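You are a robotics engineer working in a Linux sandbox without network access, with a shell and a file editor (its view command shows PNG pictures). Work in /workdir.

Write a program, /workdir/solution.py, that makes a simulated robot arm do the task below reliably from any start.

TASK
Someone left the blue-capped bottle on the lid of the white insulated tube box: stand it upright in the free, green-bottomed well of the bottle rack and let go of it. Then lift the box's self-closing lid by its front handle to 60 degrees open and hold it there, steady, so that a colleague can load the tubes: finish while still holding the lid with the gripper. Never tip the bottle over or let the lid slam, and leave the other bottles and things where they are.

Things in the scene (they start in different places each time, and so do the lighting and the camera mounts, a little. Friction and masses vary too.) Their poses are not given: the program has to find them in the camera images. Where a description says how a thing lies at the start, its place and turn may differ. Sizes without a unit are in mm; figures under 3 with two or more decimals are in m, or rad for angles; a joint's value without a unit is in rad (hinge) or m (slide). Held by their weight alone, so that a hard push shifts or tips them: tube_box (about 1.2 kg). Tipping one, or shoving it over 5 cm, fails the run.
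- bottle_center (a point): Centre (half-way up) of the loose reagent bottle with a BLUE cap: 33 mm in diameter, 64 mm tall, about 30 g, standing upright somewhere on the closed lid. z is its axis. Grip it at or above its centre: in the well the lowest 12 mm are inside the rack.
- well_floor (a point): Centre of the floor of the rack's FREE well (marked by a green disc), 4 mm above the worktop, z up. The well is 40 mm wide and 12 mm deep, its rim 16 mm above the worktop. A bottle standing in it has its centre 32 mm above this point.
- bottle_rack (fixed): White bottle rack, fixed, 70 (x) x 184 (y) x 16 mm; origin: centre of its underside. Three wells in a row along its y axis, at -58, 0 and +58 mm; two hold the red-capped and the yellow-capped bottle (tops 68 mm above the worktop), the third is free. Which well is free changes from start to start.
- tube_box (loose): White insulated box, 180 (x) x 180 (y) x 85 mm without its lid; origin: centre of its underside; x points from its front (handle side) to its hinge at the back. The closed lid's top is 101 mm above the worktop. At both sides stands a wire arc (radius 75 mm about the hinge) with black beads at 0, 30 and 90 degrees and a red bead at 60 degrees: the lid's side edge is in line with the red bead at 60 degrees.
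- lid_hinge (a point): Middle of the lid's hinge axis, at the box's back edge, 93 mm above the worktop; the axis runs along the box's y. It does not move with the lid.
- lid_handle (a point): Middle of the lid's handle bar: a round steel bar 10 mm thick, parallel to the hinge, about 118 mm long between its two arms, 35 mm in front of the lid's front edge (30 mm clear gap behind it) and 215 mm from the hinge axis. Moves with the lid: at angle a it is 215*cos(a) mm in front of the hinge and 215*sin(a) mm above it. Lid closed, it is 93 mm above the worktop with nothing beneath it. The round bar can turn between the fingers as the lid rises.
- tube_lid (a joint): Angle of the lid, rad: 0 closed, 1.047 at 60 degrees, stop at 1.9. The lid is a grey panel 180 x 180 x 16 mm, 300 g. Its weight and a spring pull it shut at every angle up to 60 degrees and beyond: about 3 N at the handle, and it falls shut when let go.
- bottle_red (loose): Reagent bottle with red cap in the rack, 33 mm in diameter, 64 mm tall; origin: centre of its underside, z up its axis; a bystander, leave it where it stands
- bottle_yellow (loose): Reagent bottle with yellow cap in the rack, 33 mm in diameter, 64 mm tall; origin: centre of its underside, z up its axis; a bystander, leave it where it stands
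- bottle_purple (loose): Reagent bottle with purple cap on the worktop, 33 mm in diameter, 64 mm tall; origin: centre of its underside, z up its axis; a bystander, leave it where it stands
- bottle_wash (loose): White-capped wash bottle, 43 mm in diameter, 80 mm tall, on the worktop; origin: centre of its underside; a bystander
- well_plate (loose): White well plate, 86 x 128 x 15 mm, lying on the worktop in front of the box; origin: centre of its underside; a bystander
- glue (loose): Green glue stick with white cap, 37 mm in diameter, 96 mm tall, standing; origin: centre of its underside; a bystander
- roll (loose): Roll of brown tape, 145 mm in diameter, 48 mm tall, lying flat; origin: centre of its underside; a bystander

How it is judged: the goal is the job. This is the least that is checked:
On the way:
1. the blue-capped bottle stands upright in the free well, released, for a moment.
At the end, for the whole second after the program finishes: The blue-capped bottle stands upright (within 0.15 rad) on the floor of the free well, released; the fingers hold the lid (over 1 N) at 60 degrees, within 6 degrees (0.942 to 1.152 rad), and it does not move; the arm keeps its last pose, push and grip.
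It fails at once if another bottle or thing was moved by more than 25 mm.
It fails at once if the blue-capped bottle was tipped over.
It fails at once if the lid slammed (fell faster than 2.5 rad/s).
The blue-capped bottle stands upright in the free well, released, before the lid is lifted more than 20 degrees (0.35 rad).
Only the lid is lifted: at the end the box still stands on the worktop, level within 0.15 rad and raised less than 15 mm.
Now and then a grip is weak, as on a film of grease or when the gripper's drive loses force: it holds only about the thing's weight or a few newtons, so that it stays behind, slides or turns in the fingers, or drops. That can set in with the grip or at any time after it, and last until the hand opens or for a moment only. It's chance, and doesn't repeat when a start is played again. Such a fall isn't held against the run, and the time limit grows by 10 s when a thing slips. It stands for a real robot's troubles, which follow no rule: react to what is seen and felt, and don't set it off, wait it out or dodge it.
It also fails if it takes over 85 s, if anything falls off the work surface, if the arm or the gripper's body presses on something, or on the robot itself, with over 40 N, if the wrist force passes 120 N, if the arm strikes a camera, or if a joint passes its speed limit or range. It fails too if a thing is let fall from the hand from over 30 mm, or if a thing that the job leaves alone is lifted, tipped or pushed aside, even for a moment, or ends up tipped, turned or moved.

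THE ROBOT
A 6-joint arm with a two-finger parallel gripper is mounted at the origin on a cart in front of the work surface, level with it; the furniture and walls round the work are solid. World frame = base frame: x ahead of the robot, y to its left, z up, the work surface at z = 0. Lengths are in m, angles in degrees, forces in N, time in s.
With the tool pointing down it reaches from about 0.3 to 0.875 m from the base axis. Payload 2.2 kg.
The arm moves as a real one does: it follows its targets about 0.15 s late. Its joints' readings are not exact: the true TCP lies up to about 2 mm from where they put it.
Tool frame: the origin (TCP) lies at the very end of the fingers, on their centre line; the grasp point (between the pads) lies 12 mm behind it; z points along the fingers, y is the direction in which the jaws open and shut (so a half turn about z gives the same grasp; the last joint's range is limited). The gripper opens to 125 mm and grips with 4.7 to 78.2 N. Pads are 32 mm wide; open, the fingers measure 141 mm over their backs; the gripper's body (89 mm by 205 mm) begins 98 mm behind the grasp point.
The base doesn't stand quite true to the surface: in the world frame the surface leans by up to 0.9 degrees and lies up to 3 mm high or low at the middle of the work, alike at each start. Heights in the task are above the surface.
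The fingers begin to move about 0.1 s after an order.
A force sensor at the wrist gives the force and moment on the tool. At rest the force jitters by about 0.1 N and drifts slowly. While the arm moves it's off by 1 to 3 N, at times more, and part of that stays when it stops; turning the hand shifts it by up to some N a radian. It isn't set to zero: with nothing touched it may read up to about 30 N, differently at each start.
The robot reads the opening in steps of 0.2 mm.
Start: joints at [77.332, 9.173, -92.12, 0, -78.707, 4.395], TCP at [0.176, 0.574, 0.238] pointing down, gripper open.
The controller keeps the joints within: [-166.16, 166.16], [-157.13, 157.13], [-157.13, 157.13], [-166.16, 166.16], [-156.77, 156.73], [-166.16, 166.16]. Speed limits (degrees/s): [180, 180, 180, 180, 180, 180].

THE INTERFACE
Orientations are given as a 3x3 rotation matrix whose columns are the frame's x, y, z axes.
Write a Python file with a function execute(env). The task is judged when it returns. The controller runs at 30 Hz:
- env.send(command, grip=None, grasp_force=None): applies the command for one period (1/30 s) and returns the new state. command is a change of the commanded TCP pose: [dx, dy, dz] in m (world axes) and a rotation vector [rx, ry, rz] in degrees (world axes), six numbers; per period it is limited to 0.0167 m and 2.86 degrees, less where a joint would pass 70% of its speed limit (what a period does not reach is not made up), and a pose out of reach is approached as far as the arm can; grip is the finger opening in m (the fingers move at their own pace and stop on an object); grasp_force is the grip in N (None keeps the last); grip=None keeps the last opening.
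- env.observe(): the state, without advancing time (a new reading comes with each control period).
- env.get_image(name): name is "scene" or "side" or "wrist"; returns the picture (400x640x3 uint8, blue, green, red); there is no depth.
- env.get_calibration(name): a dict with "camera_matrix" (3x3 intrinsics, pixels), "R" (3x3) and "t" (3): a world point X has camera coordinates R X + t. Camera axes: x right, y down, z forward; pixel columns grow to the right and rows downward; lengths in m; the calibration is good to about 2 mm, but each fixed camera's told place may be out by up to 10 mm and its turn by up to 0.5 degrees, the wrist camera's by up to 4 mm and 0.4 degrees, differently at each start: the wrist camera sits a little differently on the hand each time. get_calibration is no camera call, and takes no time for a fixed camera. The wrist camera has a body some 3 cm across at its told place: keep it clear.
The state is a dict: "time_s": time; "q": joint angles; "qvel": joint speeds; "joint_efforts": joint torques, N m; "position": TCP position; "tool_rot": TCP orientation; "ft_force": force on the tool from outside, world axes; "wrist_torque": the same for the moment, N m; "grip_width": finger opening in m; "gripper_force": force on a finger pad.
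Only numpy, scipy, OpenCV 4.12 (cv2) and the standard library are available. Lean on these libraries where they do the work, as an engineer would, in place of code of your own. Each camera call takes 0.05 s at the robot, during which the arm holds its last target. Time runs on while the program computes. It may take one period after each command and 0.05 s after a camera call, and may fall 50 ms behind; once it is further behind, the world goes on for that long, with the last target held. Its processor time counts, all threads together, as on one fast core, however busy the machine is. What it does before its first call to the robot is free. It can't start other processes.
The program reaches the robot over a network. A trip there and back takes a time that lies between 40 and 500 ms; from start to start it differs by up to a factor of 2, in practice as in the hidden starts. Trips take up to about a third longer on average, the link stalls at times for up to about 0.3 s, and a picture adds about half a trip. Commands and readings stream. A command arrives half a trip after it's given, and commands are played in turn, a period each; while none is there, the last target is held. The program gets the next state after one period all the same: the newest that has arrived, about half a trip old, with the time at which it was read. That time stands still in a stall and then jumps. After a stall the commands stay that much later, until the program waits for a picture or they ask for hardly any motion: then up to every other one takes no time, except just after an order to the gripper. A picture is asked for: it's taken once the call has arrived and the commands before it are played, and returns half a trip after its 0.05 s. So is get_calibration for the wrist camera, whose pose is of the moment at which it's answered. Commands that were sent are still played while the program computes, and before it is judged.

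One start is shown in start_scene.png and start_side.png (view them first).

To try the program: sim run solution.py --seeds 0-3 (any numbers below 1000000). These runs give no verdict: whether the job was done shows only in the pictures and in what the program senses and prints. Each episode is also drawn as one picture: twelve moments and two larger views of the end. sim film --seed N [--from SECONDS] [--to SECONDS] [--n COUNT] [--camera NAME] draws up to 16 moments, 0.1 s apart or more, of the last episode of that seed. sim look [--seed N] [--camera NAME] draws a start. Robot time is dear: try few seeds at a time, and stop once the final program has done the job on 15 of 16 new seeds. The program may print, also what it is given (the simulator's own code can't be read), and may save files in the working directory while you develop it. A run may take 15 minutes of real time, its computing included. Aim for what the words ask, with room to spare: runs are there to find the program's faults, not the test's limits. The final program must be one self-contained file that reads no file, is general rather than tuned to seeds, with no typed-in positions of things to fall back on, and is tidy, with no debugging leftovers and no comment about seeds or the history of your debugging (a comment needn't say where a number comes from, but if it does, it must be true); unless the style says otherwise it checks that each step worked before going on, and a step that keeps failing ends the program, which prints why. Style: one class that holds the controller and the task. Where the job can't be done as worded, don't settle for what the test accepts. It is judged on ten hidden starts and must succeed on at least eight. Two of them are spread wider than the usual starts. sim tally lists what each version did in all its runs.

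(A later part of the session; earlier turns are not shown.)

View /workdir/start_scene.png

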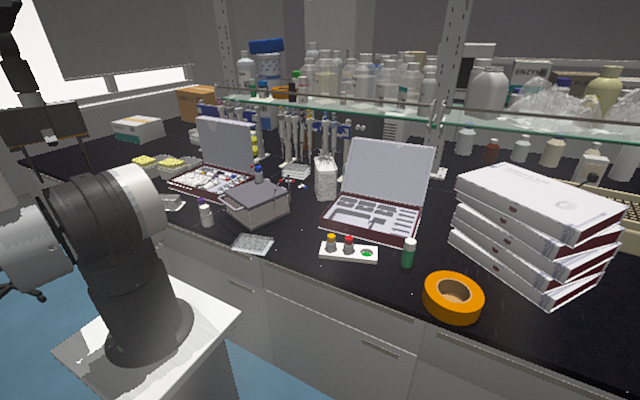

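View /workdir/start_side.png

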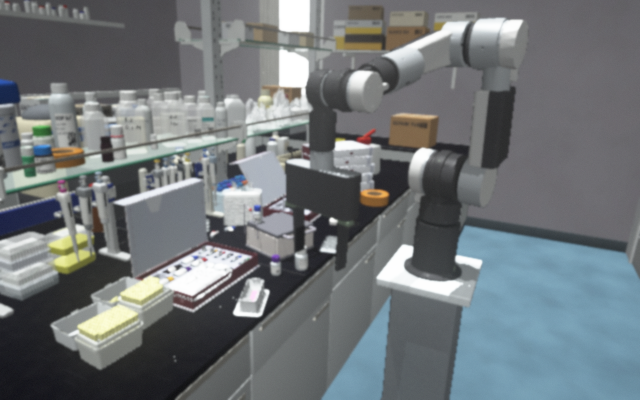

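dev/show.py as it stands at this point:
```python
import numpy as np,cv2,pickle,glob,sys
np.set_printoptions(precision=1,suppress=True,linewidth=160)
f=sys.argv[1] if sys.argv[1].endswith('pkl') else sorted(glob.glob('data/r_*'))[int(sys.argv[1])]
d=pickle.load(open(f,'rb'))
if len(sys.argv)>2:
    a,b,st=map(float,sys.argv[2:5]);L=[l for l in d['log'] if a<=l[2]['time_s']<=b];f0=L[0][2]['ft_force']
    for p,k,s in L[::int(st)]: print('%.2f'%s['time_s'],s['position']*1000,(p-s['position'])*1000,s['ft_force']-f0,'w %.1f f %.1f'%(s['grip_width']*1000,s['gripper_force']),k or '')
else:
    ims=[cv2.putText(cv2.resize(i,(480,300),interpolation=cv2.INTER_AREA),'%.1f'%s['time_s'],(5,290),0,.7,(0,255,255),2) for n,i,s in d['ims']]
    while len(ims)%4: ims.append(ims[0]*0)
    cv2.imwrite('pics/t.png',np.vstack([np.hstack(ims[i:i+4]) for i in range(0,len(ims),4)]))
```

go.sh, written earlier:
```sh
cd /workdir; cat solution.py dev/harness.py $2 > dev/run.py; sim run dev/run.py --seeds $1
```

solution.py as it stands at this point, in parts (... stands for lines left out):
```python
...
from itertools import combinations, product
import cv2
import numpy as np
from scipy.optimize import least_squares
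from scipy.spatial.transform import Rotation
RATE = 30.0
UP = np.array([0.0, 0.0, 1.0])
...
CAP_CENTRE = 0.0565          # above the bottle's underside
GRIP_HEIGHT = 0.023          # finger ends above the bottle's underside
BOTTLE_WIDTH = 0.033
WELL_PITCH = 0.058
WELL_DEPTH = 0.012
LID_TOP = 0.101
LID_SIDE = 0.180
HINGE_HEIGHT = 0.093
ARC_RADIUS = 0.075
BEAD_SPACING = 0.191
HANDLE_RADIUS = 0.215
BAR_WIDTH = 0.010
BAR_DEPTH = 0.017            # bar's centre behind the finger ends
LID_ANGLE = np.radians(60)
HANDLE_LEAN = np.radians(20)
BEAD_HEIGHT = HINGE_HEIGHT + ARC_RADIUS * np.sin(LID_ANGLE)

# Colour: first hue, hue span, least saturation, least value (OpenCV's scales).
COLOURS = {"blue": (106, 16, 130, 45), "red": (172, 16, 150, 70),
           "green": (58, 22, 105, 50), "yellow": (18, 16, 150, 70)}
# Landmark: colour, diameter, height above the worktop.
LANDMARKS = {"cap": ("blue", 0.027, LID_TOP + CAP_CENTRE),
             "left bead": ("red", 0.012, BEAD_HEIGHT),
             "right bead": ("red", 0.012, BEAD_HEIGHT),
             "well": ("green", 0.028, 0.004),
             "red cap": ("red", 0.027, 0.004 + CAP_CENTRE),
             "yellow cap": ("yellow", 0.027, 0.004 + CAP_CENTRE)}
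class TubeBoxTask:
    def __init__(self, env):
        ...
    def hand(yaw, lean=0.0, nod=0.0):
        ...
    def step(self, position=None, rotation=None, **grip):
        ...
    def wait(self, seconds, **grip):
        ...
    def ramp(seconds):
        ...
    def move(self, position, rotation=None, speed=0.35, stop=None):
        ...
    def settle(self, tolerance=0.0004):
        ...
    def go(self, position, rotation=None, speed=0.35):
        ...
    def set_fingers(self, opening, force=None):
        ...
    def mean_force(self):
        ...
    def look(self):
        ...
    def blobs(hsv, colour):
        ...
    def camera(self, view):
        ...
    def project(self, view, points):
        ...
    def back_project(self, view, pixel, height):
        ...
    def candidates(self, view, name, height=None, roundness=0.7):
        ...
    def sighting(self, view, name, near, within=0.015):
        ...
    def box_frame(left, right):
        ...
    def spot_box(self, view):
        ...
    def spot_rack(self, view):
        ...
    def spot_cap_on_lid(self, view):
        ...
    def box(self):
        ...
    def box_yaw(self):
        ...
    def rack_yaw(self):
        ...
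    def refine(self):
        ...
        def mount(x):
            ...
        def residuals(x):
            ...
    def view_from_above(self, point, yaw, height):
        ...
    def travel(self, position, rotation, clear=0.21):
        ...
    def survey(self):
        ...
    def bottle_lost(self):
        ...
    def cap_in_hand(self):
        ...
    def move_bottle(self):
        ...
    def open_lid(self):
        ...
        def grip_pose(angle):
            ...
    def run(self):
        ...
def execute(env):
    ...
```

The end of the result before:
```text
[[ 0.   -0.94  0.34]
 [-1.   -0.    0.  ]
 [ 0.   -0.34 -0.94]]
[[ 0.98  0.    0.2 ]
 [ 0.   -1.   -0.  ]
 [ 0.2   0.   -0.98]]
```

```bash
cd /workdir; sh dev/go.sh 1; python3 dev/show.py -1
```

View /workdir/pics/t.png

```text
seed 1: ran (44.01 s)
  peaks (forces smoothed over 0.04 s; joint_speed as a share of its limit): {'wrist_N': 8.5, 'joint_speed': 0.49}
  printed:
    width 0.031323 [-0.0009  0.0003 -0.0335]
    lifted [-0.0009  0.0003 -0.0335]
    over [-0.0009  0.0004 -0.0335]
    rim [-0.001   0.0003 -0.0335]
    touch [-0.0003  0.0003 -0.0014] [ 0.      0.     -0.0024]
    placed (array([ 0.4113, -0.4758,  0.0599]), array([329.275, 226.18 ])) [ 0.4111 -0.4751  0.0034]
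    bar 0.009455999999999999 [-0.6463  0.676   0.0785]
    end 0.009455999999999999 [-1.4677 -0.0146 -4.9729]
    data/r_216889874.pkl t=42.7 mount [0.5029 2.4521 0.492 ] yaws -16 -1
    {'well': [0.4111, -0.4751, 0.0034], 'red cap': [0.4124, -0.4184, 0.0634], 'yellow cap': [0.4127, -0.3572, 0.061], 'left bead': [0.6849, 0.1051, 0.1565], 'right bead': [0.6302, -0.08, 0.1581], 'cap': [0.6565, -0.0095, 0.1549]}
seed 1 drawn, picture: /workdir/pics/film_4_1.png
1 run
```

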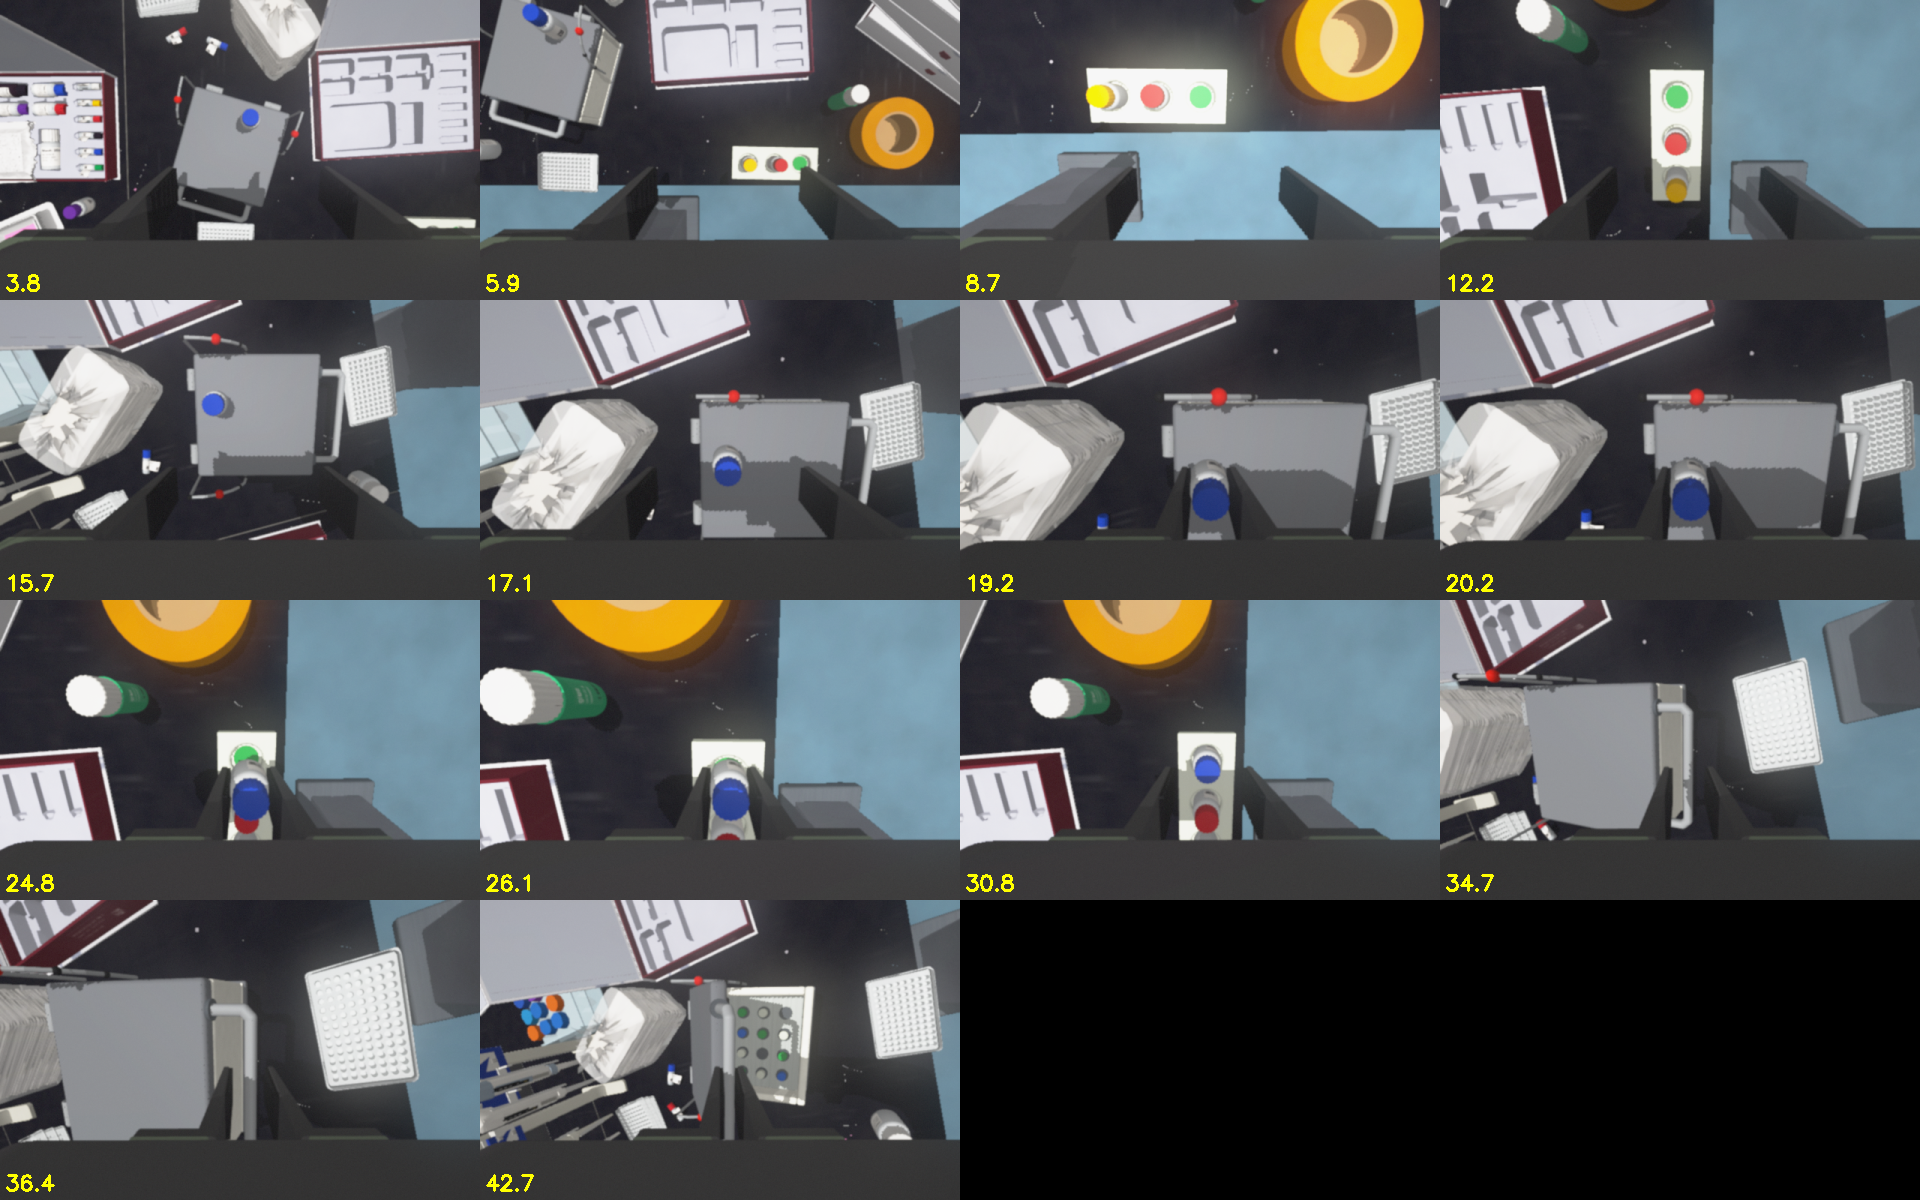

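```bash
cd /workdir; python3 dev/show.py -1 17.5 43 4
```

View /workdir/pics/film_4_1.png

```text
17.50 [656.9  -9.3 184.5] [ -0.3  -0.3 -21.3] [0. 0. 0.] w 83.9 f 0.0 
17.63 [656.3  -9.3 173.9] [  0.3  -0.3 -26.3] [-0.9 -0.5 -0.3] w 61.9 f 0.0 
17.77 [656.2  -9.3 160.1] [  0.4  -0.2 -26.5] [-1.  -0.3 -0.1] w 60.1 f 0.0 
17.90 [655.8  -9.3 144.7] [  0.7  -0.2 -20.8] [ 0.3  0.5 -0.4] w 60.1 f 0.0 
18.03 [655.6  -9.3 131.4] [  0.9  -0.2 -10. ] [-0.2  0.3 -0.8] w 60.1 f 0.0 
18.17 [655.5  -9.2 122.9] [ 1.  -0.3 -1.5] [-0.6 -0.2 -0.8] w 60.1 f 0.0 
18.30 [656.1  -9.2 121.1] [ 0.4 -0.3  0.3] [-0.1 -0.1 -0.5] w 60.1 f 0.0 
18.43 [656.5  -9.2 121.2] [-0.  -0.3  0.2] [-0.4 -0.4 -0.4] w 60.1 f 0.0 
18.56 [656.4  -9.2 121.1] [ 0.1 -0.3  0.3] [-0.5 -0.5 -0.4] w 60.1 f 0.0 {'grip': 0.0, 'grasp_force': 20}
18.70 [656.2  -9.2 120.8] [ 0.3 -0.3  0.6] [-0.2 -0.3 -0.3] w 54.0 f 0.0 {'grip': 0.0, 'grasp_force': 20}
18.83 [656.1  -9.2 120.6] [ 0.4 -0.3  0.8] [-0.5 -0.2 -0.5] w 31.3 f 20.0 {'grip': 0.0, 'grasp_force': 20}
18.96 [656.1  -9.2 120.6] [ 0.4 -0.3  0.8] [-0.1 -0.4 -0.2] w 31.3 f 20.0 
19.32 [656.1  -9.2 120.6] [ 0.4 -0.3  4.7] [-0.2 -0.3  0. ] w 31.3 f 20.0 
19.44 [656.1  -9.2 120.6] [ 0.4 -0.3 13.9] [-0.3 -0.2 -0.1] w 31.3 f 20.0 
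19.58 [653.4  -9.3 122.6] [ 3.1 -0.2 13.8] [-1.3 -0.7 -2.3] w 31.3 f 20.0 
19.72 [656.3  -9.2 132.7] [ 0.2 -0.4  3.7] [-0.5 -0.5  0.7] w 31.3 f 20.0 
19.85 [656.3  -9.1 135.2] [ 0.2 -0.4  1.2] [-0.4 -0.4 -0.8] w 31.3 f 20.0 
19.98 [655.9  -9.2 135.2] [ 0.6 -0.3  1.2] [-0.6 -0.3 -0.6] w 31.3 f 20.0 
20.34 [656.   -9.2 135.4] [ 0.5 -0.3 10. ] [-0.3 -0.2 -0.9] w 31.3 f 20.0 
20.47 [655.3  -9.2 136.1] [ 1.2 -0.3 30.2] [ 0.  -0.4 -2.4] w 31.3 f 20.0 
20.61 [654.8  -9.2 147.9] [ 1.7 -0.3 41.5] [-1.1 -1.7 -2.4] w 31.3 f 20.0 
20.74 [656.6  -9.1 170.6] [-0.1 -0.4 35. ] [-0.7 -0.8 -1. ] w 31.3 f 20.0 
20.88 [657.3  -9.  192. ] [-1.3 -1.3 16. ] [-1.6 -1.8 -0.3] w 31.3 f 20.0 
21.01 [657.3  -9.1 204.8] [-4.9 -8.1  3.2] [0.1 0.4 0.8] w 31.3 f 20.0 
21.14 [655.4  -9.4 206.5] [ -9.7 -20.6   1.5] [-0.5  0.9 -1.7] w 31.3 f 20.0 
21.27 [651.5 -17.  207.5] [-15.4 -31.2   0.5] [ 0.5  0.8 -1.1] w 31.3 f 20.0 
21.41 [643.4 -31.2 207.1] [-19.3 -39.8   0.9] [-0.2 -0.7 -0.5] w 31.3 f 20.0 
21.54 [633.9 -50.5 207.4] [-23.9 -47.2   0.6] [-0.8  0.4 -1.1] w 31.3 f 20.0 
21.68 [621.8 -73.8 207.6] [-27.5 -53.8   0.4] [ 0.1  0.5 -0.5] w 31.3 f 20.0 
21.81 [ 607.7 -100.7  207.8] [-30.5 -59.2   0.2] [-0.5  0.4  0.7] w 31.3 f 20.0 
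21.94 [ 591.9 -130.8  208. ] [-32.7 -63.2   0. ] [ 0.1 -0.  -1.3] w 31.3 f 20.0 
22.07 [ 574.9 -163.3  208.1] [-34.1 -65.8  -0.1] [ 0.6 -0.3 -0.5] w 31.3 f 20.0 
22.21 [ 557.  -197.3  208.2] [-34.8 -67.1  -0.2] [ 0.4 -0.  -0.8] w 31.3 f 20.0 
22.34 [ 538.5 -232.3  208.3] [-34.7 -66.9  -0.3] [-1.7 -1.3  0.3] w 31.3 f 20.0 
22.48 [ 519.9 -267.5  208.3] [-33.9 -65.4  -0.3] [-0.  -1.1 -0.1] w 31.3 f 20.0 
22.61 [ 500.8 -301.8  208.1] [-31.5 -62.9  -0.1] [-0.3 -1.1  0.2] w 31.3 f 20.0 
22.73 [ 484.  -333.1  207.6] [-30.1 -60.8   0.4] [-1.  -2.6 -0.6] w 31.3 f 20.0 
22.88 [ 466.8 -367.   207.7] [-26.5 -52.8   0.3] [-0.8 -1.1 -0.4] w 31.3 f 20.0 
23.01 [ 451.4 -395.7  207.5] [-22.6 -45.8   0.5] [-0.1 -1.2  0.2] w 31.3 f 20.0 
23.14 [ 437.8 -421.   207.4] [-17.9 -37.3   0.6] [-1.5 -1.6 -2. ] w 31.3 f 20.0 
23.27 [ 427.1 -441.1  207.3] [-13.2 -28.7   0.7] [-1.7 -0.9 -1.1] w 31.3 f 20.0 
23.41 [ 417.7 -458.6  207.2] [ -6.5 -16.2   0.8] [-2.2 -1.4 -0. ] w 31.3 f 20.0 
23.54 [ 412.6 -469.4  207.1] [-1.5 -5.8 -4.5] [-1.5 -1.4 -1. ] w 31.3 f 20.0 
23.68 [ 410.7 -473.7  206.8] [  0.3  -1.4 -24.3] [-1.4 -1.9 -0.1] w 31.3 f 20.0 
23.81 [ 412.4 -475.8  201. ] [ -1.3   0.7 -46.3] [-0.8 -2.8  1.2] w 31.3 f 20.0 
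23.93 [ 411.9 -475.   180.5] [ -0.8  -0.1 -53.5] [-1.  -1.5 -0.3] w 31.3 f 20.0 
24.07 [ 410.9 -474.1  152.2] [  0.2  -1.  -45.3] [-1.7 -0.4 -1.2] w 31.3 f 20.0 
24.20 [ 410.4 -473.6  125.1] [  0.7  -1.5 -23.7] [-1.6 -1.6  0.2] w 31.3 f 20.0 
24.34 [ 409.7 -473.1  105.2] [ 1.4 -2.1 -3.8] [-0.6 -2.9 -2.1] w 31.3 f 20.0 
24.48 [ 410.6 -474.3  101.5] [ 0.5 -0.8 -0. ] [-1.  -1.3 -1.2] w 31.3 f 20.0 
24.61 [ 411.3 -475.   101.6] [-0.2 -0.1 -0.1] [-1.  -1.1 -0.9] w 31.3 f 20.0 
24.97 [ 410.8 -474.8  101.1] [ 0.3 -0.4 -7. ] [-1.1 -1.2 -0.8] w 31.3 f 20.0 
25.10 [ 411.2 -475.2   99.9] [  0.   -0.2 -22.6] [-0.7 -1.2  0.5] w 31.3 f 20.0 
25.23 [ 411.5 -475.6   90.4] [ -0.2  -0.1 -31.9] [-0.9 -1.6  0.8] w 31.3 f 20.0 
25.37 [ 410.6 -474.9   72.3] [  0.8  -1.  -26.8] [-1.1 -0.9 -0.2] w 31.3 f 20.0 
25.49 [ 410.1 -474.6   55.3] [  1.3  -1.4 -11.8] [-1.1 -1.6 -2.1] w 31.3 f 20.0 
25.63 [ 409.9 -474.5   43.9] [ 1.6 -1.4 -0.5] [-1.3 -1.5 -1.8] w 31.3 f 20.0 
25.77 [ 411.1 -475.7   43.2] [ 0.3 -0.3  0.2] [-1.1 -1.  -0.7] w 31.3 f 20.0 
26.12 [ 411.1 -475.8   43. ] [ 0.3 -0.2  0.4] [-1.2 -1.2 -1. ] w 31.3 f 20.0 
26.24 [ 411.4 -476.    43.1] [0.1 0.  0.3] [-0.9 -1.2 -0.8] w 31.3 f 20.0 
26.38 [ 411.  -475.6   42.6] [ 0.4 -0.3 -0.7] [-1.4 -1.  -0.8] w 31.3 f 20.0 
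26.52 [ 411.1 -475.7   42.4] [ 0.4 -0.3 -2.5] [-1.  -1.1 -0.6] w 31.3 f 20.0 
26.65 [ 411.  -475.7   40.9] [ 0.4 -0.3 -2.9] [-1.3 -1.2 -0.3] w 31.3 f 20.0 
26.78 [ 410.9 -475.5   38.7] [ 0.6 -0.5 -2.8] [-1.3 -1.1 -0.6] w 31.3 f 20.0 
26.91 [ 411.  -475.6   36.9] [ 0.5 -0.4 -3. ] [-1.3 -1.2 -0.4] w 31.3 f 20.0 
27.04 [ 410.9 -475.6   35. ] [ 0.5 -0.4 -3. ] [-1.4 -0.9 -0.4] w 31.3 f 20.0 
27.18 [ 411.  -475.6   32.9] [ 0.5 -0.4 -2.6] [-1.5 -1.2 -0.7] w 31.3 f 20.0 
27.32 [ 410.9 -475.6   30.9] [ 0.5 -0.4 -1.4] [-1.1 -1.2 -0.5] w 31.3 f 20.0 
27.45 [ 410.9 -475.5   29.3] [ 0.6 -0.5 -0.7] [-1.2 -0.9 -1.3] w 31.3 f 20.0 
27.57 [ 411.  -475.6   28.6] [ 0.4 -0.3 -0.8] [-1.1 -1.1 -0.7] w 31.3 f 20.0 
27.72 [ 411.  -475.7   27.8] [ 0.5 -0.3 -0.7] [-1.3 -1.  -0.8] w 31.3 f 20.0 
27.84 [ 410.9 -475.6   27. ] [ 0.5 -0.4 -0.7] [-1.2 -1.  -0.6] w 31.3 f 20.0 
27.98 [ 410.9 -475.6   26.2] [ 0.5 -0.4 -0.7] [-1.3 -1.1 -0.7] w 31.3 f 20.0 
28.12 [ 411.  -475.6   25.3] [ 0.4 -0.4 -0.7] [-1.  -1.  -0.4] w 31.3 f 20.0 
28.25 [ 411.1 -475.7   25. ] [ 0.3 -0.3 -0.9] [-1.5 -0.3  3. ] w 31.3 f 20.0 
28.38 [ 411.2 -475.8   25. ] [ 0.2 -0.2  0.1] [-2.   0.6  7.2] w 31.3 f 20.1 
28.51 [ 411.3 -475.9   25. ] [ 0.2 -0.1  0.1] [-2.1  0.6  8.4] w 31.3 f 20.1 {'grip': 0.06, 'grasp_force': None}
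28.65 [ 411.6 -476.2   24.2] [-0.2  0.2  0.9] [-1.  -2.7  0.1] w 37.4 f 0.0 {'grip': 0.06, 'grasp_force': None}
28.78 [ 411.1 -475.6   23.6] [ 0.4 -0.4  1.4] [-0.5 -1.1 -0.1] w 57.9 f 0.0 {'grip': 0.06, 'grasp_force': None}
28.92 [ 410.7 -475.3   23.4] [ 0.7 -0.7  1.7] [-1.5 -1.  -0.8] w 59.9 f 0.0 
29.05 [ 410.9 -475.5   23.6] [ 0.5 -0.5  3.9] [-0.9 -1.  -0.6] w 60.1 f 0.0 
29.18 [ 411.  -475.5   23.6] [ 0.5 -0.5 20.4] [-1.2 -0.9 -0.1] w 60.1 f 0.0 
29.32 [ 408.7 -473.2   26.7] [ 2.7 -2.7 41.5] [-2.1 -1.2 -2.3] w 60.1 f 0.0 
29.45 [ 409.9 -474.5   45.2] [ 1.5 -1.5 46.2] [-0.8 -0.9 -0.9] w 60.1 f 0.0 
29.58 [ 411.6 -476.1   70.8] [-0.1  0.1 33.6] [ 0.3 -1.5 -0.9] w 60.1 f 0.0 
29.72 [ 412.1 -476.5   92.7] [-0.7  0.5 12.4] [-0.7 -0.7  0.9] w 60.1 f 0.0 
29.84 [ 412.1 -476.6  102.8] [-0.7  0.6  2.2] [-0.7 -1.6  1. ] w 60.1 f 0.0 
29.98 [ 410.6 -475.   103. ] [ 0.9 -1.   2.1] [-1.2 -0.9 -1. ] w 60.1 f 0.0 
30.12 [ 410.8 -475.1  103.4] [ 0.2 -0.2  0.5] [-1.3 -1.1 -0.2] w 60.1 f 0.0 
30.25 [ 410.7 -475.1  103.5] [ 0.8 -0.9  1.6] [-1.4 -0.9 -0.2] w 60.1 f 0.0 
30.38 [ 411.  -475.8  104.5] [ 0.4 -0.2  0.6] [-1.2 -0.8 -0.4] w 60.1 f 0.0 
30.51 [ 411.5 -476.7  105.8] [-0.   0.8 -0.8] [-0.9 -1.2 -0.4] w 60.1 f 0.0 
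30.88 [ 411.5 -476.6  105.9] [-0.1  0.6 -0.2] [-1.2 -0.9 -0.5] w 60.1 f 0.0 
31.00 [ 411.7 -476.5  105.9] [-0.2  0.5 10.8] [-1.  -1.1 -0.5] w 60.1 f 0.0 
31.13 [ 411.  -475.7  107.8] [ 0.5 -0.3 26.4] [-1.  -1.1 -2.1] w 38.8 f 0.0 
31.27 [ 411.4 -476.1  121. ] [-0.   0.1 26.8] [-0.3 -1.   0. ] w 28.6 f 0.0 
31.41 [ 412.6 -477.3  138.6] [-1.   2.6 11.4] [-1.5 -1.5  1.3] w 28.0 f 0.0 
31.53 [ 412.7 -477.4  148.9] [-0.  12.4  1.1] [-0.9 -0.8  0.1] w 28.0 f 0.0 
31.67 [ 412.5 -475.4  151.2] [ 2.3 28.7 -1.2] [-0.4 -2.8 -1.2] w 28.0 f 0.0 
31.81 [ 412.9 -463.1  151. ] [ 4.8 42.1 -1. ] [-1.9 -2.3 -0.8] w 28.0 f 0.0 
31.93 [ 415.  -445.1  151.1] [ 6.4 56.1 -1.1] [-1.7 -1.6 -0.9] w 28.0 f 0.0 
32.08 [ 418.4 -417.6  151.7] [ 7.2 65.8 -1.7] [-1.5 -1.5 -2.7] w 28.0 f 0.0 
32.21 [ 422.2 -385.4  152.1] [ 8.  74.5 -2.1] [-2.4 -1.8 -0.6] w 28.0 f 0.0 
32.34 [ 426.6 -348.1  152.6] [ 8.6 81.  -2.6] [-2.  -1.5  0.5] w 28.0 f 0.0 
32.47 [ 431.  -309.6  152.9] [ 9.3 88.  -2.9] [-1.6 -1.2 -1.3] w 28.0 f 0.0 
32.61 [ 436.7 -262.7  153.2] [ 8.9 86.9 -3.2] [-0.7 -1.4 -1.9] w 28.0 f 0.0 
32.74 [ 441.8 -217.4  153.4] [ 9.  86.6 -3.4] [-1.3 -1.6  0.1] w 28.0 f 0.0 
32.88 [ 446.9 -171.8  153.5] [ 8.8 84.3 -3.5] [-1.5  0.4  0.9] w 28.0 f 0.0 
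33.01 [ 451.8 -127.   153.5] [ 8.4 79.7 -3.5] [-3.9  1.6  0.9] w 28.0 f 0.0 
33.13 [456.2 -86.8 153.5] [ 8.1 75.4 -3.5] [-2.2 -0.5 -1.4] w 28.0 f 0.0 
33.27 [460.8 -44.5 153.3] [ 7.  63.7 -3.3] [-0.1 -0.6  0.2] w 28.0 f 0.0 
33.41 [464.5  -9.1 153.2] [ 5.9 52.2 -3.2] [-2.   1.  -2.9] w 28.0 f 0.0 
33.54 [467.9  21.  153.6] [ 4.5 38.4 -3.6] [-2.8  2.  -1.7] w 28.0 f 0.0 
33.67 [470.4  44.4 153.7] [ 2.8 22.4 -3.7] [-0.6  2.5 -0.7] w 28.0 f 0.0 
33.80 [471.4  59.  152.9] [ 1.9  8.1 -7.4] [-1.1  0.8 -2.3] w 28.0 f 0.0 
33.93 [472.1  65.9 151.9] [  1.1   1.2 -17. ] [-1.8  0.1 -1.2] w 28.0 f 0.0 
34.07 [474.9  67.2 147.7] [ -1.7  -0.1 -15. ] [-0.4 -0.4 -0.8] w 28.0 f 0.0 
34.21 [472.5  66.1 136. ] [ 0.7  1.  -3.2] [-1.9 -0.7 -3.3] w 28.0 f 0.0 
34.34 [473.3  66.3 134. ] [-0.1  0.8 -1.2] [-1.4 -0.3 -2. ] w 28.0 f 0.0 
34.48 [473.6  66.4 134. ] [-0.4  0.7 -1.2] [-1.4 -0.  -2. ] w 28.0 f 0.0 
34.83 [473.8  66.4 134. ] [ 0.2  0.4 -3.4] [-1.2 -0.1 -2. ] w 28.0 f 0.0 
34.96 [473.8  66.5 133.4] [ 2.2 -0.2 -8.5] [-1.4 -0.4 -1.5] w 28.0 f 0.0 
35.08 [475.   67.2 130.9] [  3.9  -1.8 -14.2] [-1.  -0.3 -1.6] w 28.0 f 0.0 
35.23 [476.8  66.7 124.5] [  5.4  -2.2 -17.5] [-2.3 -0.4 -1.3] w 28.0 f 0.0 
35.35 [479.4  65.4 116.8] [  6.3  -2.  -19.6] [-1.2  0.1 -1.8] w 28.0 f 0.0 
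35.49 [482.8  64.  106.6] [  6.   -1.5 -18.5] [-1.  -0.5 -0.9] w 28.0 f 0.0 
35.62 [485.9  62.8  97.5] [  5.3  -1.1 -16.5] [-1.2 -0.5 -1.7] w 28.0 f 0.0 
35.76 [489.2  61.8  88.2] [  3.5  -0.5 -11.3] [-1.  -0.1 -2. ] w 28.0 f 0.0 
35.89 [491.5  61.1  81.6] [ 1.4  0.2 -5.2] [-1.6  0.1 -1.8] w 28.0 f 0.0 
36.02 [492.7  60.7  78.1] [ 0.2  0.5 -1.7] [-1.5 -0.1 -2.4] w 28.0 f 0.0 
36.16 [493.3  60.9  77.7] [-0.4  0.4 -1.3] [-1.3  0.3 -2. ] w 28.0 f 0.0 
36.52 [493.4  60.9  77.5] [-0.5  0.3 -1.1] [-1.3 -0.  -2.1] w 28.0 f 0.0 
36.64 [493.4  61.   77.5] [-0.5  0.3 -1.1] [-1.3 -0.  -1.9] w 28.0 f 0.0 {'grip': 0.0, 'grasp_force': 20}
36.77 [493.3  60.9  77.4] [-0.4  0.4 -1. ] [-1.1  0.1 -1.8] w 28.0 f 0.0 {'grip': 0.0, 'grasp_force': 20}
36.92 [493.1  60.7  77.1] [-0.2  0.6 -0.8] [-1.6 -0.2 -1.8] w 13.0 f 0.0 {'grip': 0.0, 'grasp_force': 20}
37.04 [492.8  60.7  76.9] [ 0.1  0.6 -0.5] [-2.2  0.5 -1.8] w 9.5 f 20.0 
37.18 [492.8  60.7  76.9] [ 0.1  0.6 -0.5] [-2.3  0.9 -1.6] w 9.5 f 20.0 
37.32 [492.8  60.7  76.9] [ 0.1  0.6 -0.5] [-2.2  0.8 -1.8] w 9.5 f 20.0 
37.44 [492.8  60.7  76.9] [ 0.1  0.6 -0.4] [-2.2  0.8 -1.9] w 9.5 f 20.0 
37.58 [492.8  60.7  76.9] [0.1 0.6 0.8] [-2.1  0.5 -2. ] w 9.5 f 20.0 
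37.72 [492.8  60.7  76.9] [0.2 0.6 3. ] [-2.   0.8 -1.9] w 9.5 f 20.0 
37.85 [492.7  60.6  77.4] [0.3 0.6 5.7] [ 0.1  0.6 -4.7] w 9.5 f 20.0 
37.98 [492.1  60.2  79.6] [1.  1.  7.7] [-0.   0.7 -5.4] w 9.5 f 20.0 
38.12 [492.2  60.2  83.4] [1.3 0.9 9. ] [-1.2  0.4 -5.2] w 9.5 f 20.0 
38.24 [492.3  60.2  87.5] [ 1.7  0.8 10.6] [-0.5 -0.  -6.1] w 9.5 f 20.0 
38.38 [492.6  60.3  92.8] [ 2.1  0.4 12. ] [-2.   0.  -4.8] w 9.5 f 20.0 
38.52 [493.3  60.3  99.1] [ 2.5  0.2 12.8] [-2.5  1.  -5.6] w 9.5 f 20.0 
38.65 [494.5  60.1 106. ] [ 2.6 -0.1 13.6] [-2.9  1.5 -5.8] w 9.5 f 20.0 
38.78 [495.8  59.8 113.4] [ 3.  -0.3 14.3] [-3.2  0.5 -5. ] w 9.5 f 20.0 
38.92 [497.4  59.4 121.2] [ 3.6 -0.5 15. ] [-3.9  0.9 -5.3] w 9.5 f 20.0 
39.05 [499.3  58.9 129.4] [ 4.4 -0.8 15.6] [-3.7  1.3 -6.5] w 9.5 f 20.0 
39.18 [501.6  58.2 137.9] [ 5.2 -1.1 15.9] [-2.9  1.1 -5. ] w 9.5 f 20.0 
39.32 [504.3  57.5 146.6] [ 6.  -1.3 16.2] [-4.1  1.6 -5.5] w 9.5 f 20.0 
39.45 [507.4  56.5 155.5] [ 6.9 -1.6 16.2] [-4.1  1.8 -5.8] w 9.5 f 20.0 
39.58 [510.8  55.6 164. ] [ 8.  -1.9 16.6] [-3.5  0.4 -5.8] w 9.5 f 20.0 
39.72 [515.2  54.3 173.9] [ 8.4 -2.1 15.3] [-3.5  1.4 -5.4] w 9.5 f 20.0 
39.85 [519.8  53.  182.9] [ 9.  -2.4 14.7] [-4.1  0.7 -5.2] w 9.5 f 20.0 
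39.98 [524.5  51.6 191.1] [ 9.8 -2.5 14.5] [-3.7  0.1 -5.3] w 9.5 f 20.0 
40.12 [528.1  50.7 196.4] [11.9 -3.3 16.8] [-2.8  1.  -6.2] w 9.5 f 20.0 
40.25 [531.5  49.4 202. ] [14.4 -3.8 18.3] [-2.3  2.  -5.2] w 9.5 f 20.0 
40.38 [536.8  47.8 209.6] [15.  -4.  17.4] [-2.9  0.4 -4.5] w 9.5 f 20.0 
40.52 [543.1  46.  217.4] [14.8 -3.9 15.7] [-3.3  1.  -5.5] w 9.5 f 20.0 
40.65 [549.   44.2 224.1] [14.7 -3.9 14.4] [-3.4 -0.1 -6.3] w 9.5 f 20.0 
40.77 [554.6  42.6 230.1] [14.8 -3.9 13.4] [-3.3  1.4 -5.2] w 9.5 f 20.0 
40.91 [560.4  40.8 235.9] [14.2 -3.7 11.9] [-3.3  0.9 -5.4] w 9.5 f 20.0 
41.05 [566.6  39.  241.5] [13.  -3.4 10.1] [-2.9  1.8 -4.8] w 9.5 f 20.0 
41.18 [572.   37.4 246.1] [12.  -3.1  8.7] [-2.4  0.7 -5.8] w 9.5 f 20.0 
41.32 [577.2  35.9 250.2] [10.7 -2.7  7.2] [-2.9  0.7 -6. ] w 9.5 f 20.0 
41.45 [581.9  34.5 253.7] [ 9.3 -2.3  5.8] [-3.1  0.1 -5.2] w 9.5 f 20.0 
41.58 [586.1  33.3 256.7] [ 7.5 -1.8  4.4] [-2.9 -0.1 -6.3] w 9.5 f 20.0 
41.72 [589.6  32.2 259.1] [ 5.6 -1.2  3. ] [-3.6  0.9 -6.3] w 9.5 f 20.0 
41.84 [592.3  31.4 260.9] [ 3.6 -0.6  1.7] [-3.1  0.4 -7.1] w 9.5 f 20.0 
41.98 [594.5  30.8 262.2] [ 1.5 -0.   0.3] [-2.7  0.6 -6.4] w 9.5 f 20.0 
42.12 [595.8  30.4 263.1] [ 0.2  0.3 -0.5] [-2.8  0.2 -6.6] w 9.5 f 20.0 
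42.25 [596.1  30.3 263.3] [-0.1  0.5 -0.7] [-2.9  0.5 -6.8] w 9.5 f 20.0 
42.38 [596.2  30.3 263.3] [-0.2  0.5 -0.7] [-2.7  0.4 -6.9] w 9.5 f 20.0
```

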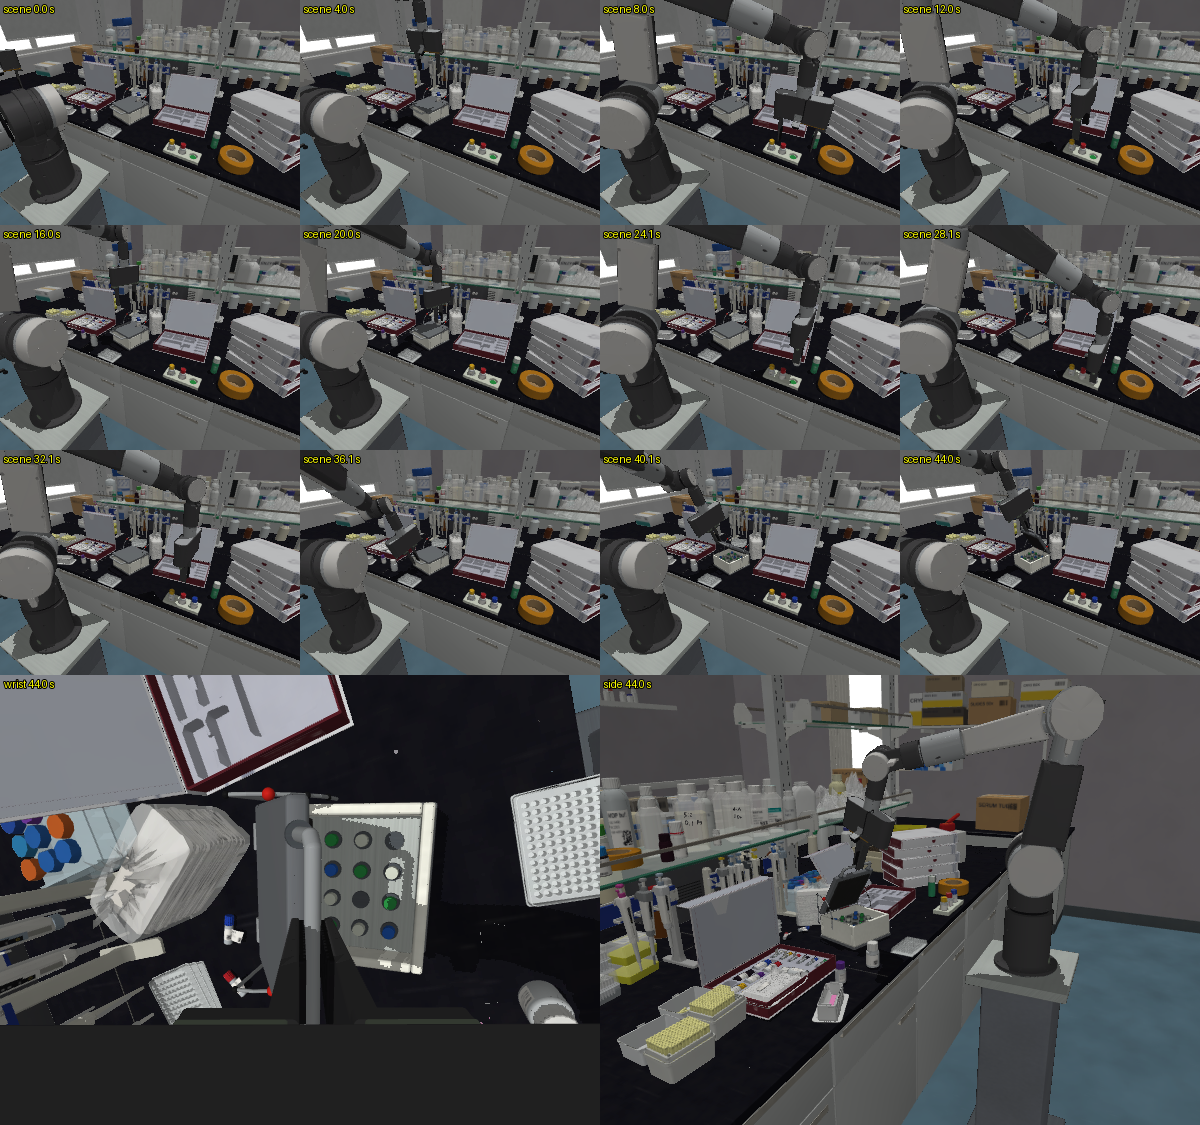

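```bash
cd /workdir; python3 - <<'E'
import pickle,glob,cv2,numpy as np
d=pickle.load(open(sorted(glob.glob('data/r_*'))[-1],'rb'))
h=cv2.cvtColor(d['ims'][2][1],cv2.COLOR_BGR2HSV)
print(h[128,170:345:5].T)
E
sed -i 's/"blue": (106, 16, 130, 45), "red": (172, 16, 150, 70)/"blue": (106, 16, 115, 45), "red": (172, 16, 110, 70)/; s/"green": (58, 22, 105, 50), "yellow": (18, 16, 150, 70)/"green": (55, 25, 70, 50), "yellow": (18, 16, 120, 70)/' solution.py; sh dev/go.sh 2-6
```

```text
[[ 29  29  29  29  29  29  22  20   0  25  26  30   0   0   6   1   1   1
    1   2   3  30  30   0   0   0  40  45  65  65  65  65  65  65  35]
 [245 245 245 241 225 214 175 138   0   8  10   2   0   0  65 126 125 123
  122 121 113   1  10   0   0   0   3   2  94  96  98  97  99  40  12]
 [247 247 247 247 247 247 226 207 242 193 183 246 247 247 246 246 246 246
  246 247 228 244 233 247 247 247 247 247 243 242 243 242 242 246 234]]
seed 2: ran (18.48 s)
  peaks (forces smoothed over 0.04 s; joint_speed as a share of its limit): {'wrist_N': 2.24, 'joint_speed': 0.5}
  printed:
    Stopped: no clear picture of left bead
    data/r_216931881.pkl t=17.1 mount [0. 0. 0.] yaws 15 6
    {'left bead': [0.6133, 0.2181, 0.158], 'right bead': [0.6614, 0.0347, 0.158], 'well': [0.4183, -0.2438, 0.004], 'red cap': [0.4141, -0.1865, 0.0605], 'yellow cap': [0.4063, -0.1277, 0.0605], 'cap': [0.6061, 0.0914, 0.1575]}
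seed 3: stopped at 4.07 s: the program stopped with an error, or used up its computing time (4.07 s)
  peaks (forces smoothed over 0.04 s; joint_speed as a share of its limit): {'wrist_N': 1.55, 'joint_speed': 0.29}
  printed:
    Traceback (most recent call last):
      File "/workdir/dev/run.py", line 431, in execute
        print(name,'t=%.1f'%t.state['time_s'],'mount',(t.mount[0]-t.told_mount[0])*1000,'yaws %.0f %.0f'%(np.degrees(t.box_yaw()),np.degrees(t.rack_yaw())) if len(t.marks)>=5 else '')
                                                       ~~~~~~~^^^
    TypeError: 'NoneType' object is not subscriptable
    Stopped: the arm does not reach [0.58 0.   0.33]
seed 4: ran (41.44 s)
  peaks (forces smoothed over 0.04 s; joint_speed as a share of its limit): {'wrist_N': 6.93, 'joint_speed': 0.49}
  printed:
    width 0.031914 [-0.0006 -0.0003 -0.0335]
    lifted [-0.0026  0.0009 -0.0335]
    over [-0.0023  0.0008 -0.0335]
    rim [-0.0025  0.0008 -0.0335]
    touch [-0.0003  0.0001 -0.0016] [ 0.      0.     -0.0024]
    placed (array([ 0.4937, -0.361 ,  0.0603]), array([332.2278, 225.2688])) [ 0.4926 -0.362   0.0038]
    bar 0.009455999999999999 [-1.1306 -0.0409  0.0644]
    end 0.009455999999999999 [-1.4765  0.0862 -5.6975]
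    data/r_216957712.pkl t=40.1 mount [-1.995  -0.2439 -0.8325] yaws 8 20
    {'well': [0.4926, -0.362, 0.0038], 'red cap': [0.4734, -0.3093, 0.0613], 'yellow cap': [0.4535, -0.2534, 0.0589], 'left bead': [0.6502, 0.1104, 0.1567], 'right bead': [0.676, -0.0796, 0.1576], 'cap': [0.6603, 0.0034, 0.1558]}
seed 5: ran (42.43 s)
  peaks (forces smoothed over 0.04 s; joint_speed as a share of its limit): {'wrist_N': 11.58, 'joint_speed': 0.49}
  printed:
    width 0.031914 [-0.0001  0.0003 -0.0335]
    lifted [-0.0001  0.0004 -0.0335]
    over [ 0.      0.0003 -0.0335]
    rim [-0.      0.0004 -0.0335]
    touch [ 0.0001 -0.0001  0.    ] [ 0.      0.     -0.0022]
    placed (array([ 0.4711, -0.2388,  0.06  ]), array([333.0934, 217.7219])) [ 0.4706 -0.2384  0.0035]
    bar 0.009455999999999999 [ 0.0064 -0.0552 -0.0676]
    end 0.009455999999999999 [-1.5235 -0.1011 -5.4354]
    data/r_216955533.pkl t=41.1 mount [-3.9123 -1.0939 -1.0672] yaws -19 -7
    {'well': [0.4706, -0.2384, 0.0035], 'red cap': [0.4779, -0.1787, 0.0597], 'yellow cap': [0.4653, -0.2948, 0.0607], 'left bead': [0.6471, 0.1762, 0.1573], 'right bead': [0.5839, -0.0054, 0.1567], 'cap': [0.6122, 0.101, 0.1559]}
seed 6: ran (43.68 s)
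  peaks (forces smoothed over 0.04 s; joint_speed as a share of its limit): {'wrist_N': 7.37, 'joint_speed': 0.48}
  printed:
    width 0.031323 [-0.0002  0.0009 -0.0335]
    lifted [-0.0002  0.0009 -0.0335]
    over [-0.      0.0009 -0.0335]
    rim [-0.0002  0.0009 -0.0335]
    touch [-0.0003  0.0005  0.001 ] [0. 0. 0.]
    placed (array([ 0.4975, -0.4105,  0.0609]), array([334.3274, 223.2287])) [ 0.4971 -0.4104  0.0044]
    bar 0.009455999999999999 [-0.7472  0.2104 -0.0543]
    end 0.009455999999999999 [-1.0317  0.0522 -5.9278]
    data/r_216958178.pkl t=42.3 mount [-1.2622 -0.6358  1.7423] yaws -3 3
    {'well': [0.4971, -0.4104, 0.0044], 'red cap': [0.5004, -0.4675, 0.0591], 'yellow cap': [0.4938, -0.3516, 0.0603], 'left bead': [0.6634, 0.0942, 0.1567], 'right bead': [0.6531, -0.0984, 0.159], 'cap': [0.567, 0.0242, 0.1574]}
seed 2 drawn, picture: /workdir/pics/film_9_2.png
seed 3 drawn, picture: /workdir/pics/film_9_3.png
seed 4 drawn, picture: /workdir/pics/film_9_4.png
seed 5 drawn, picture: /workdir/pics/film_9_5.png
seed 6 drawn, picture: /workdir/pics/film_9_6.png
5 run
```

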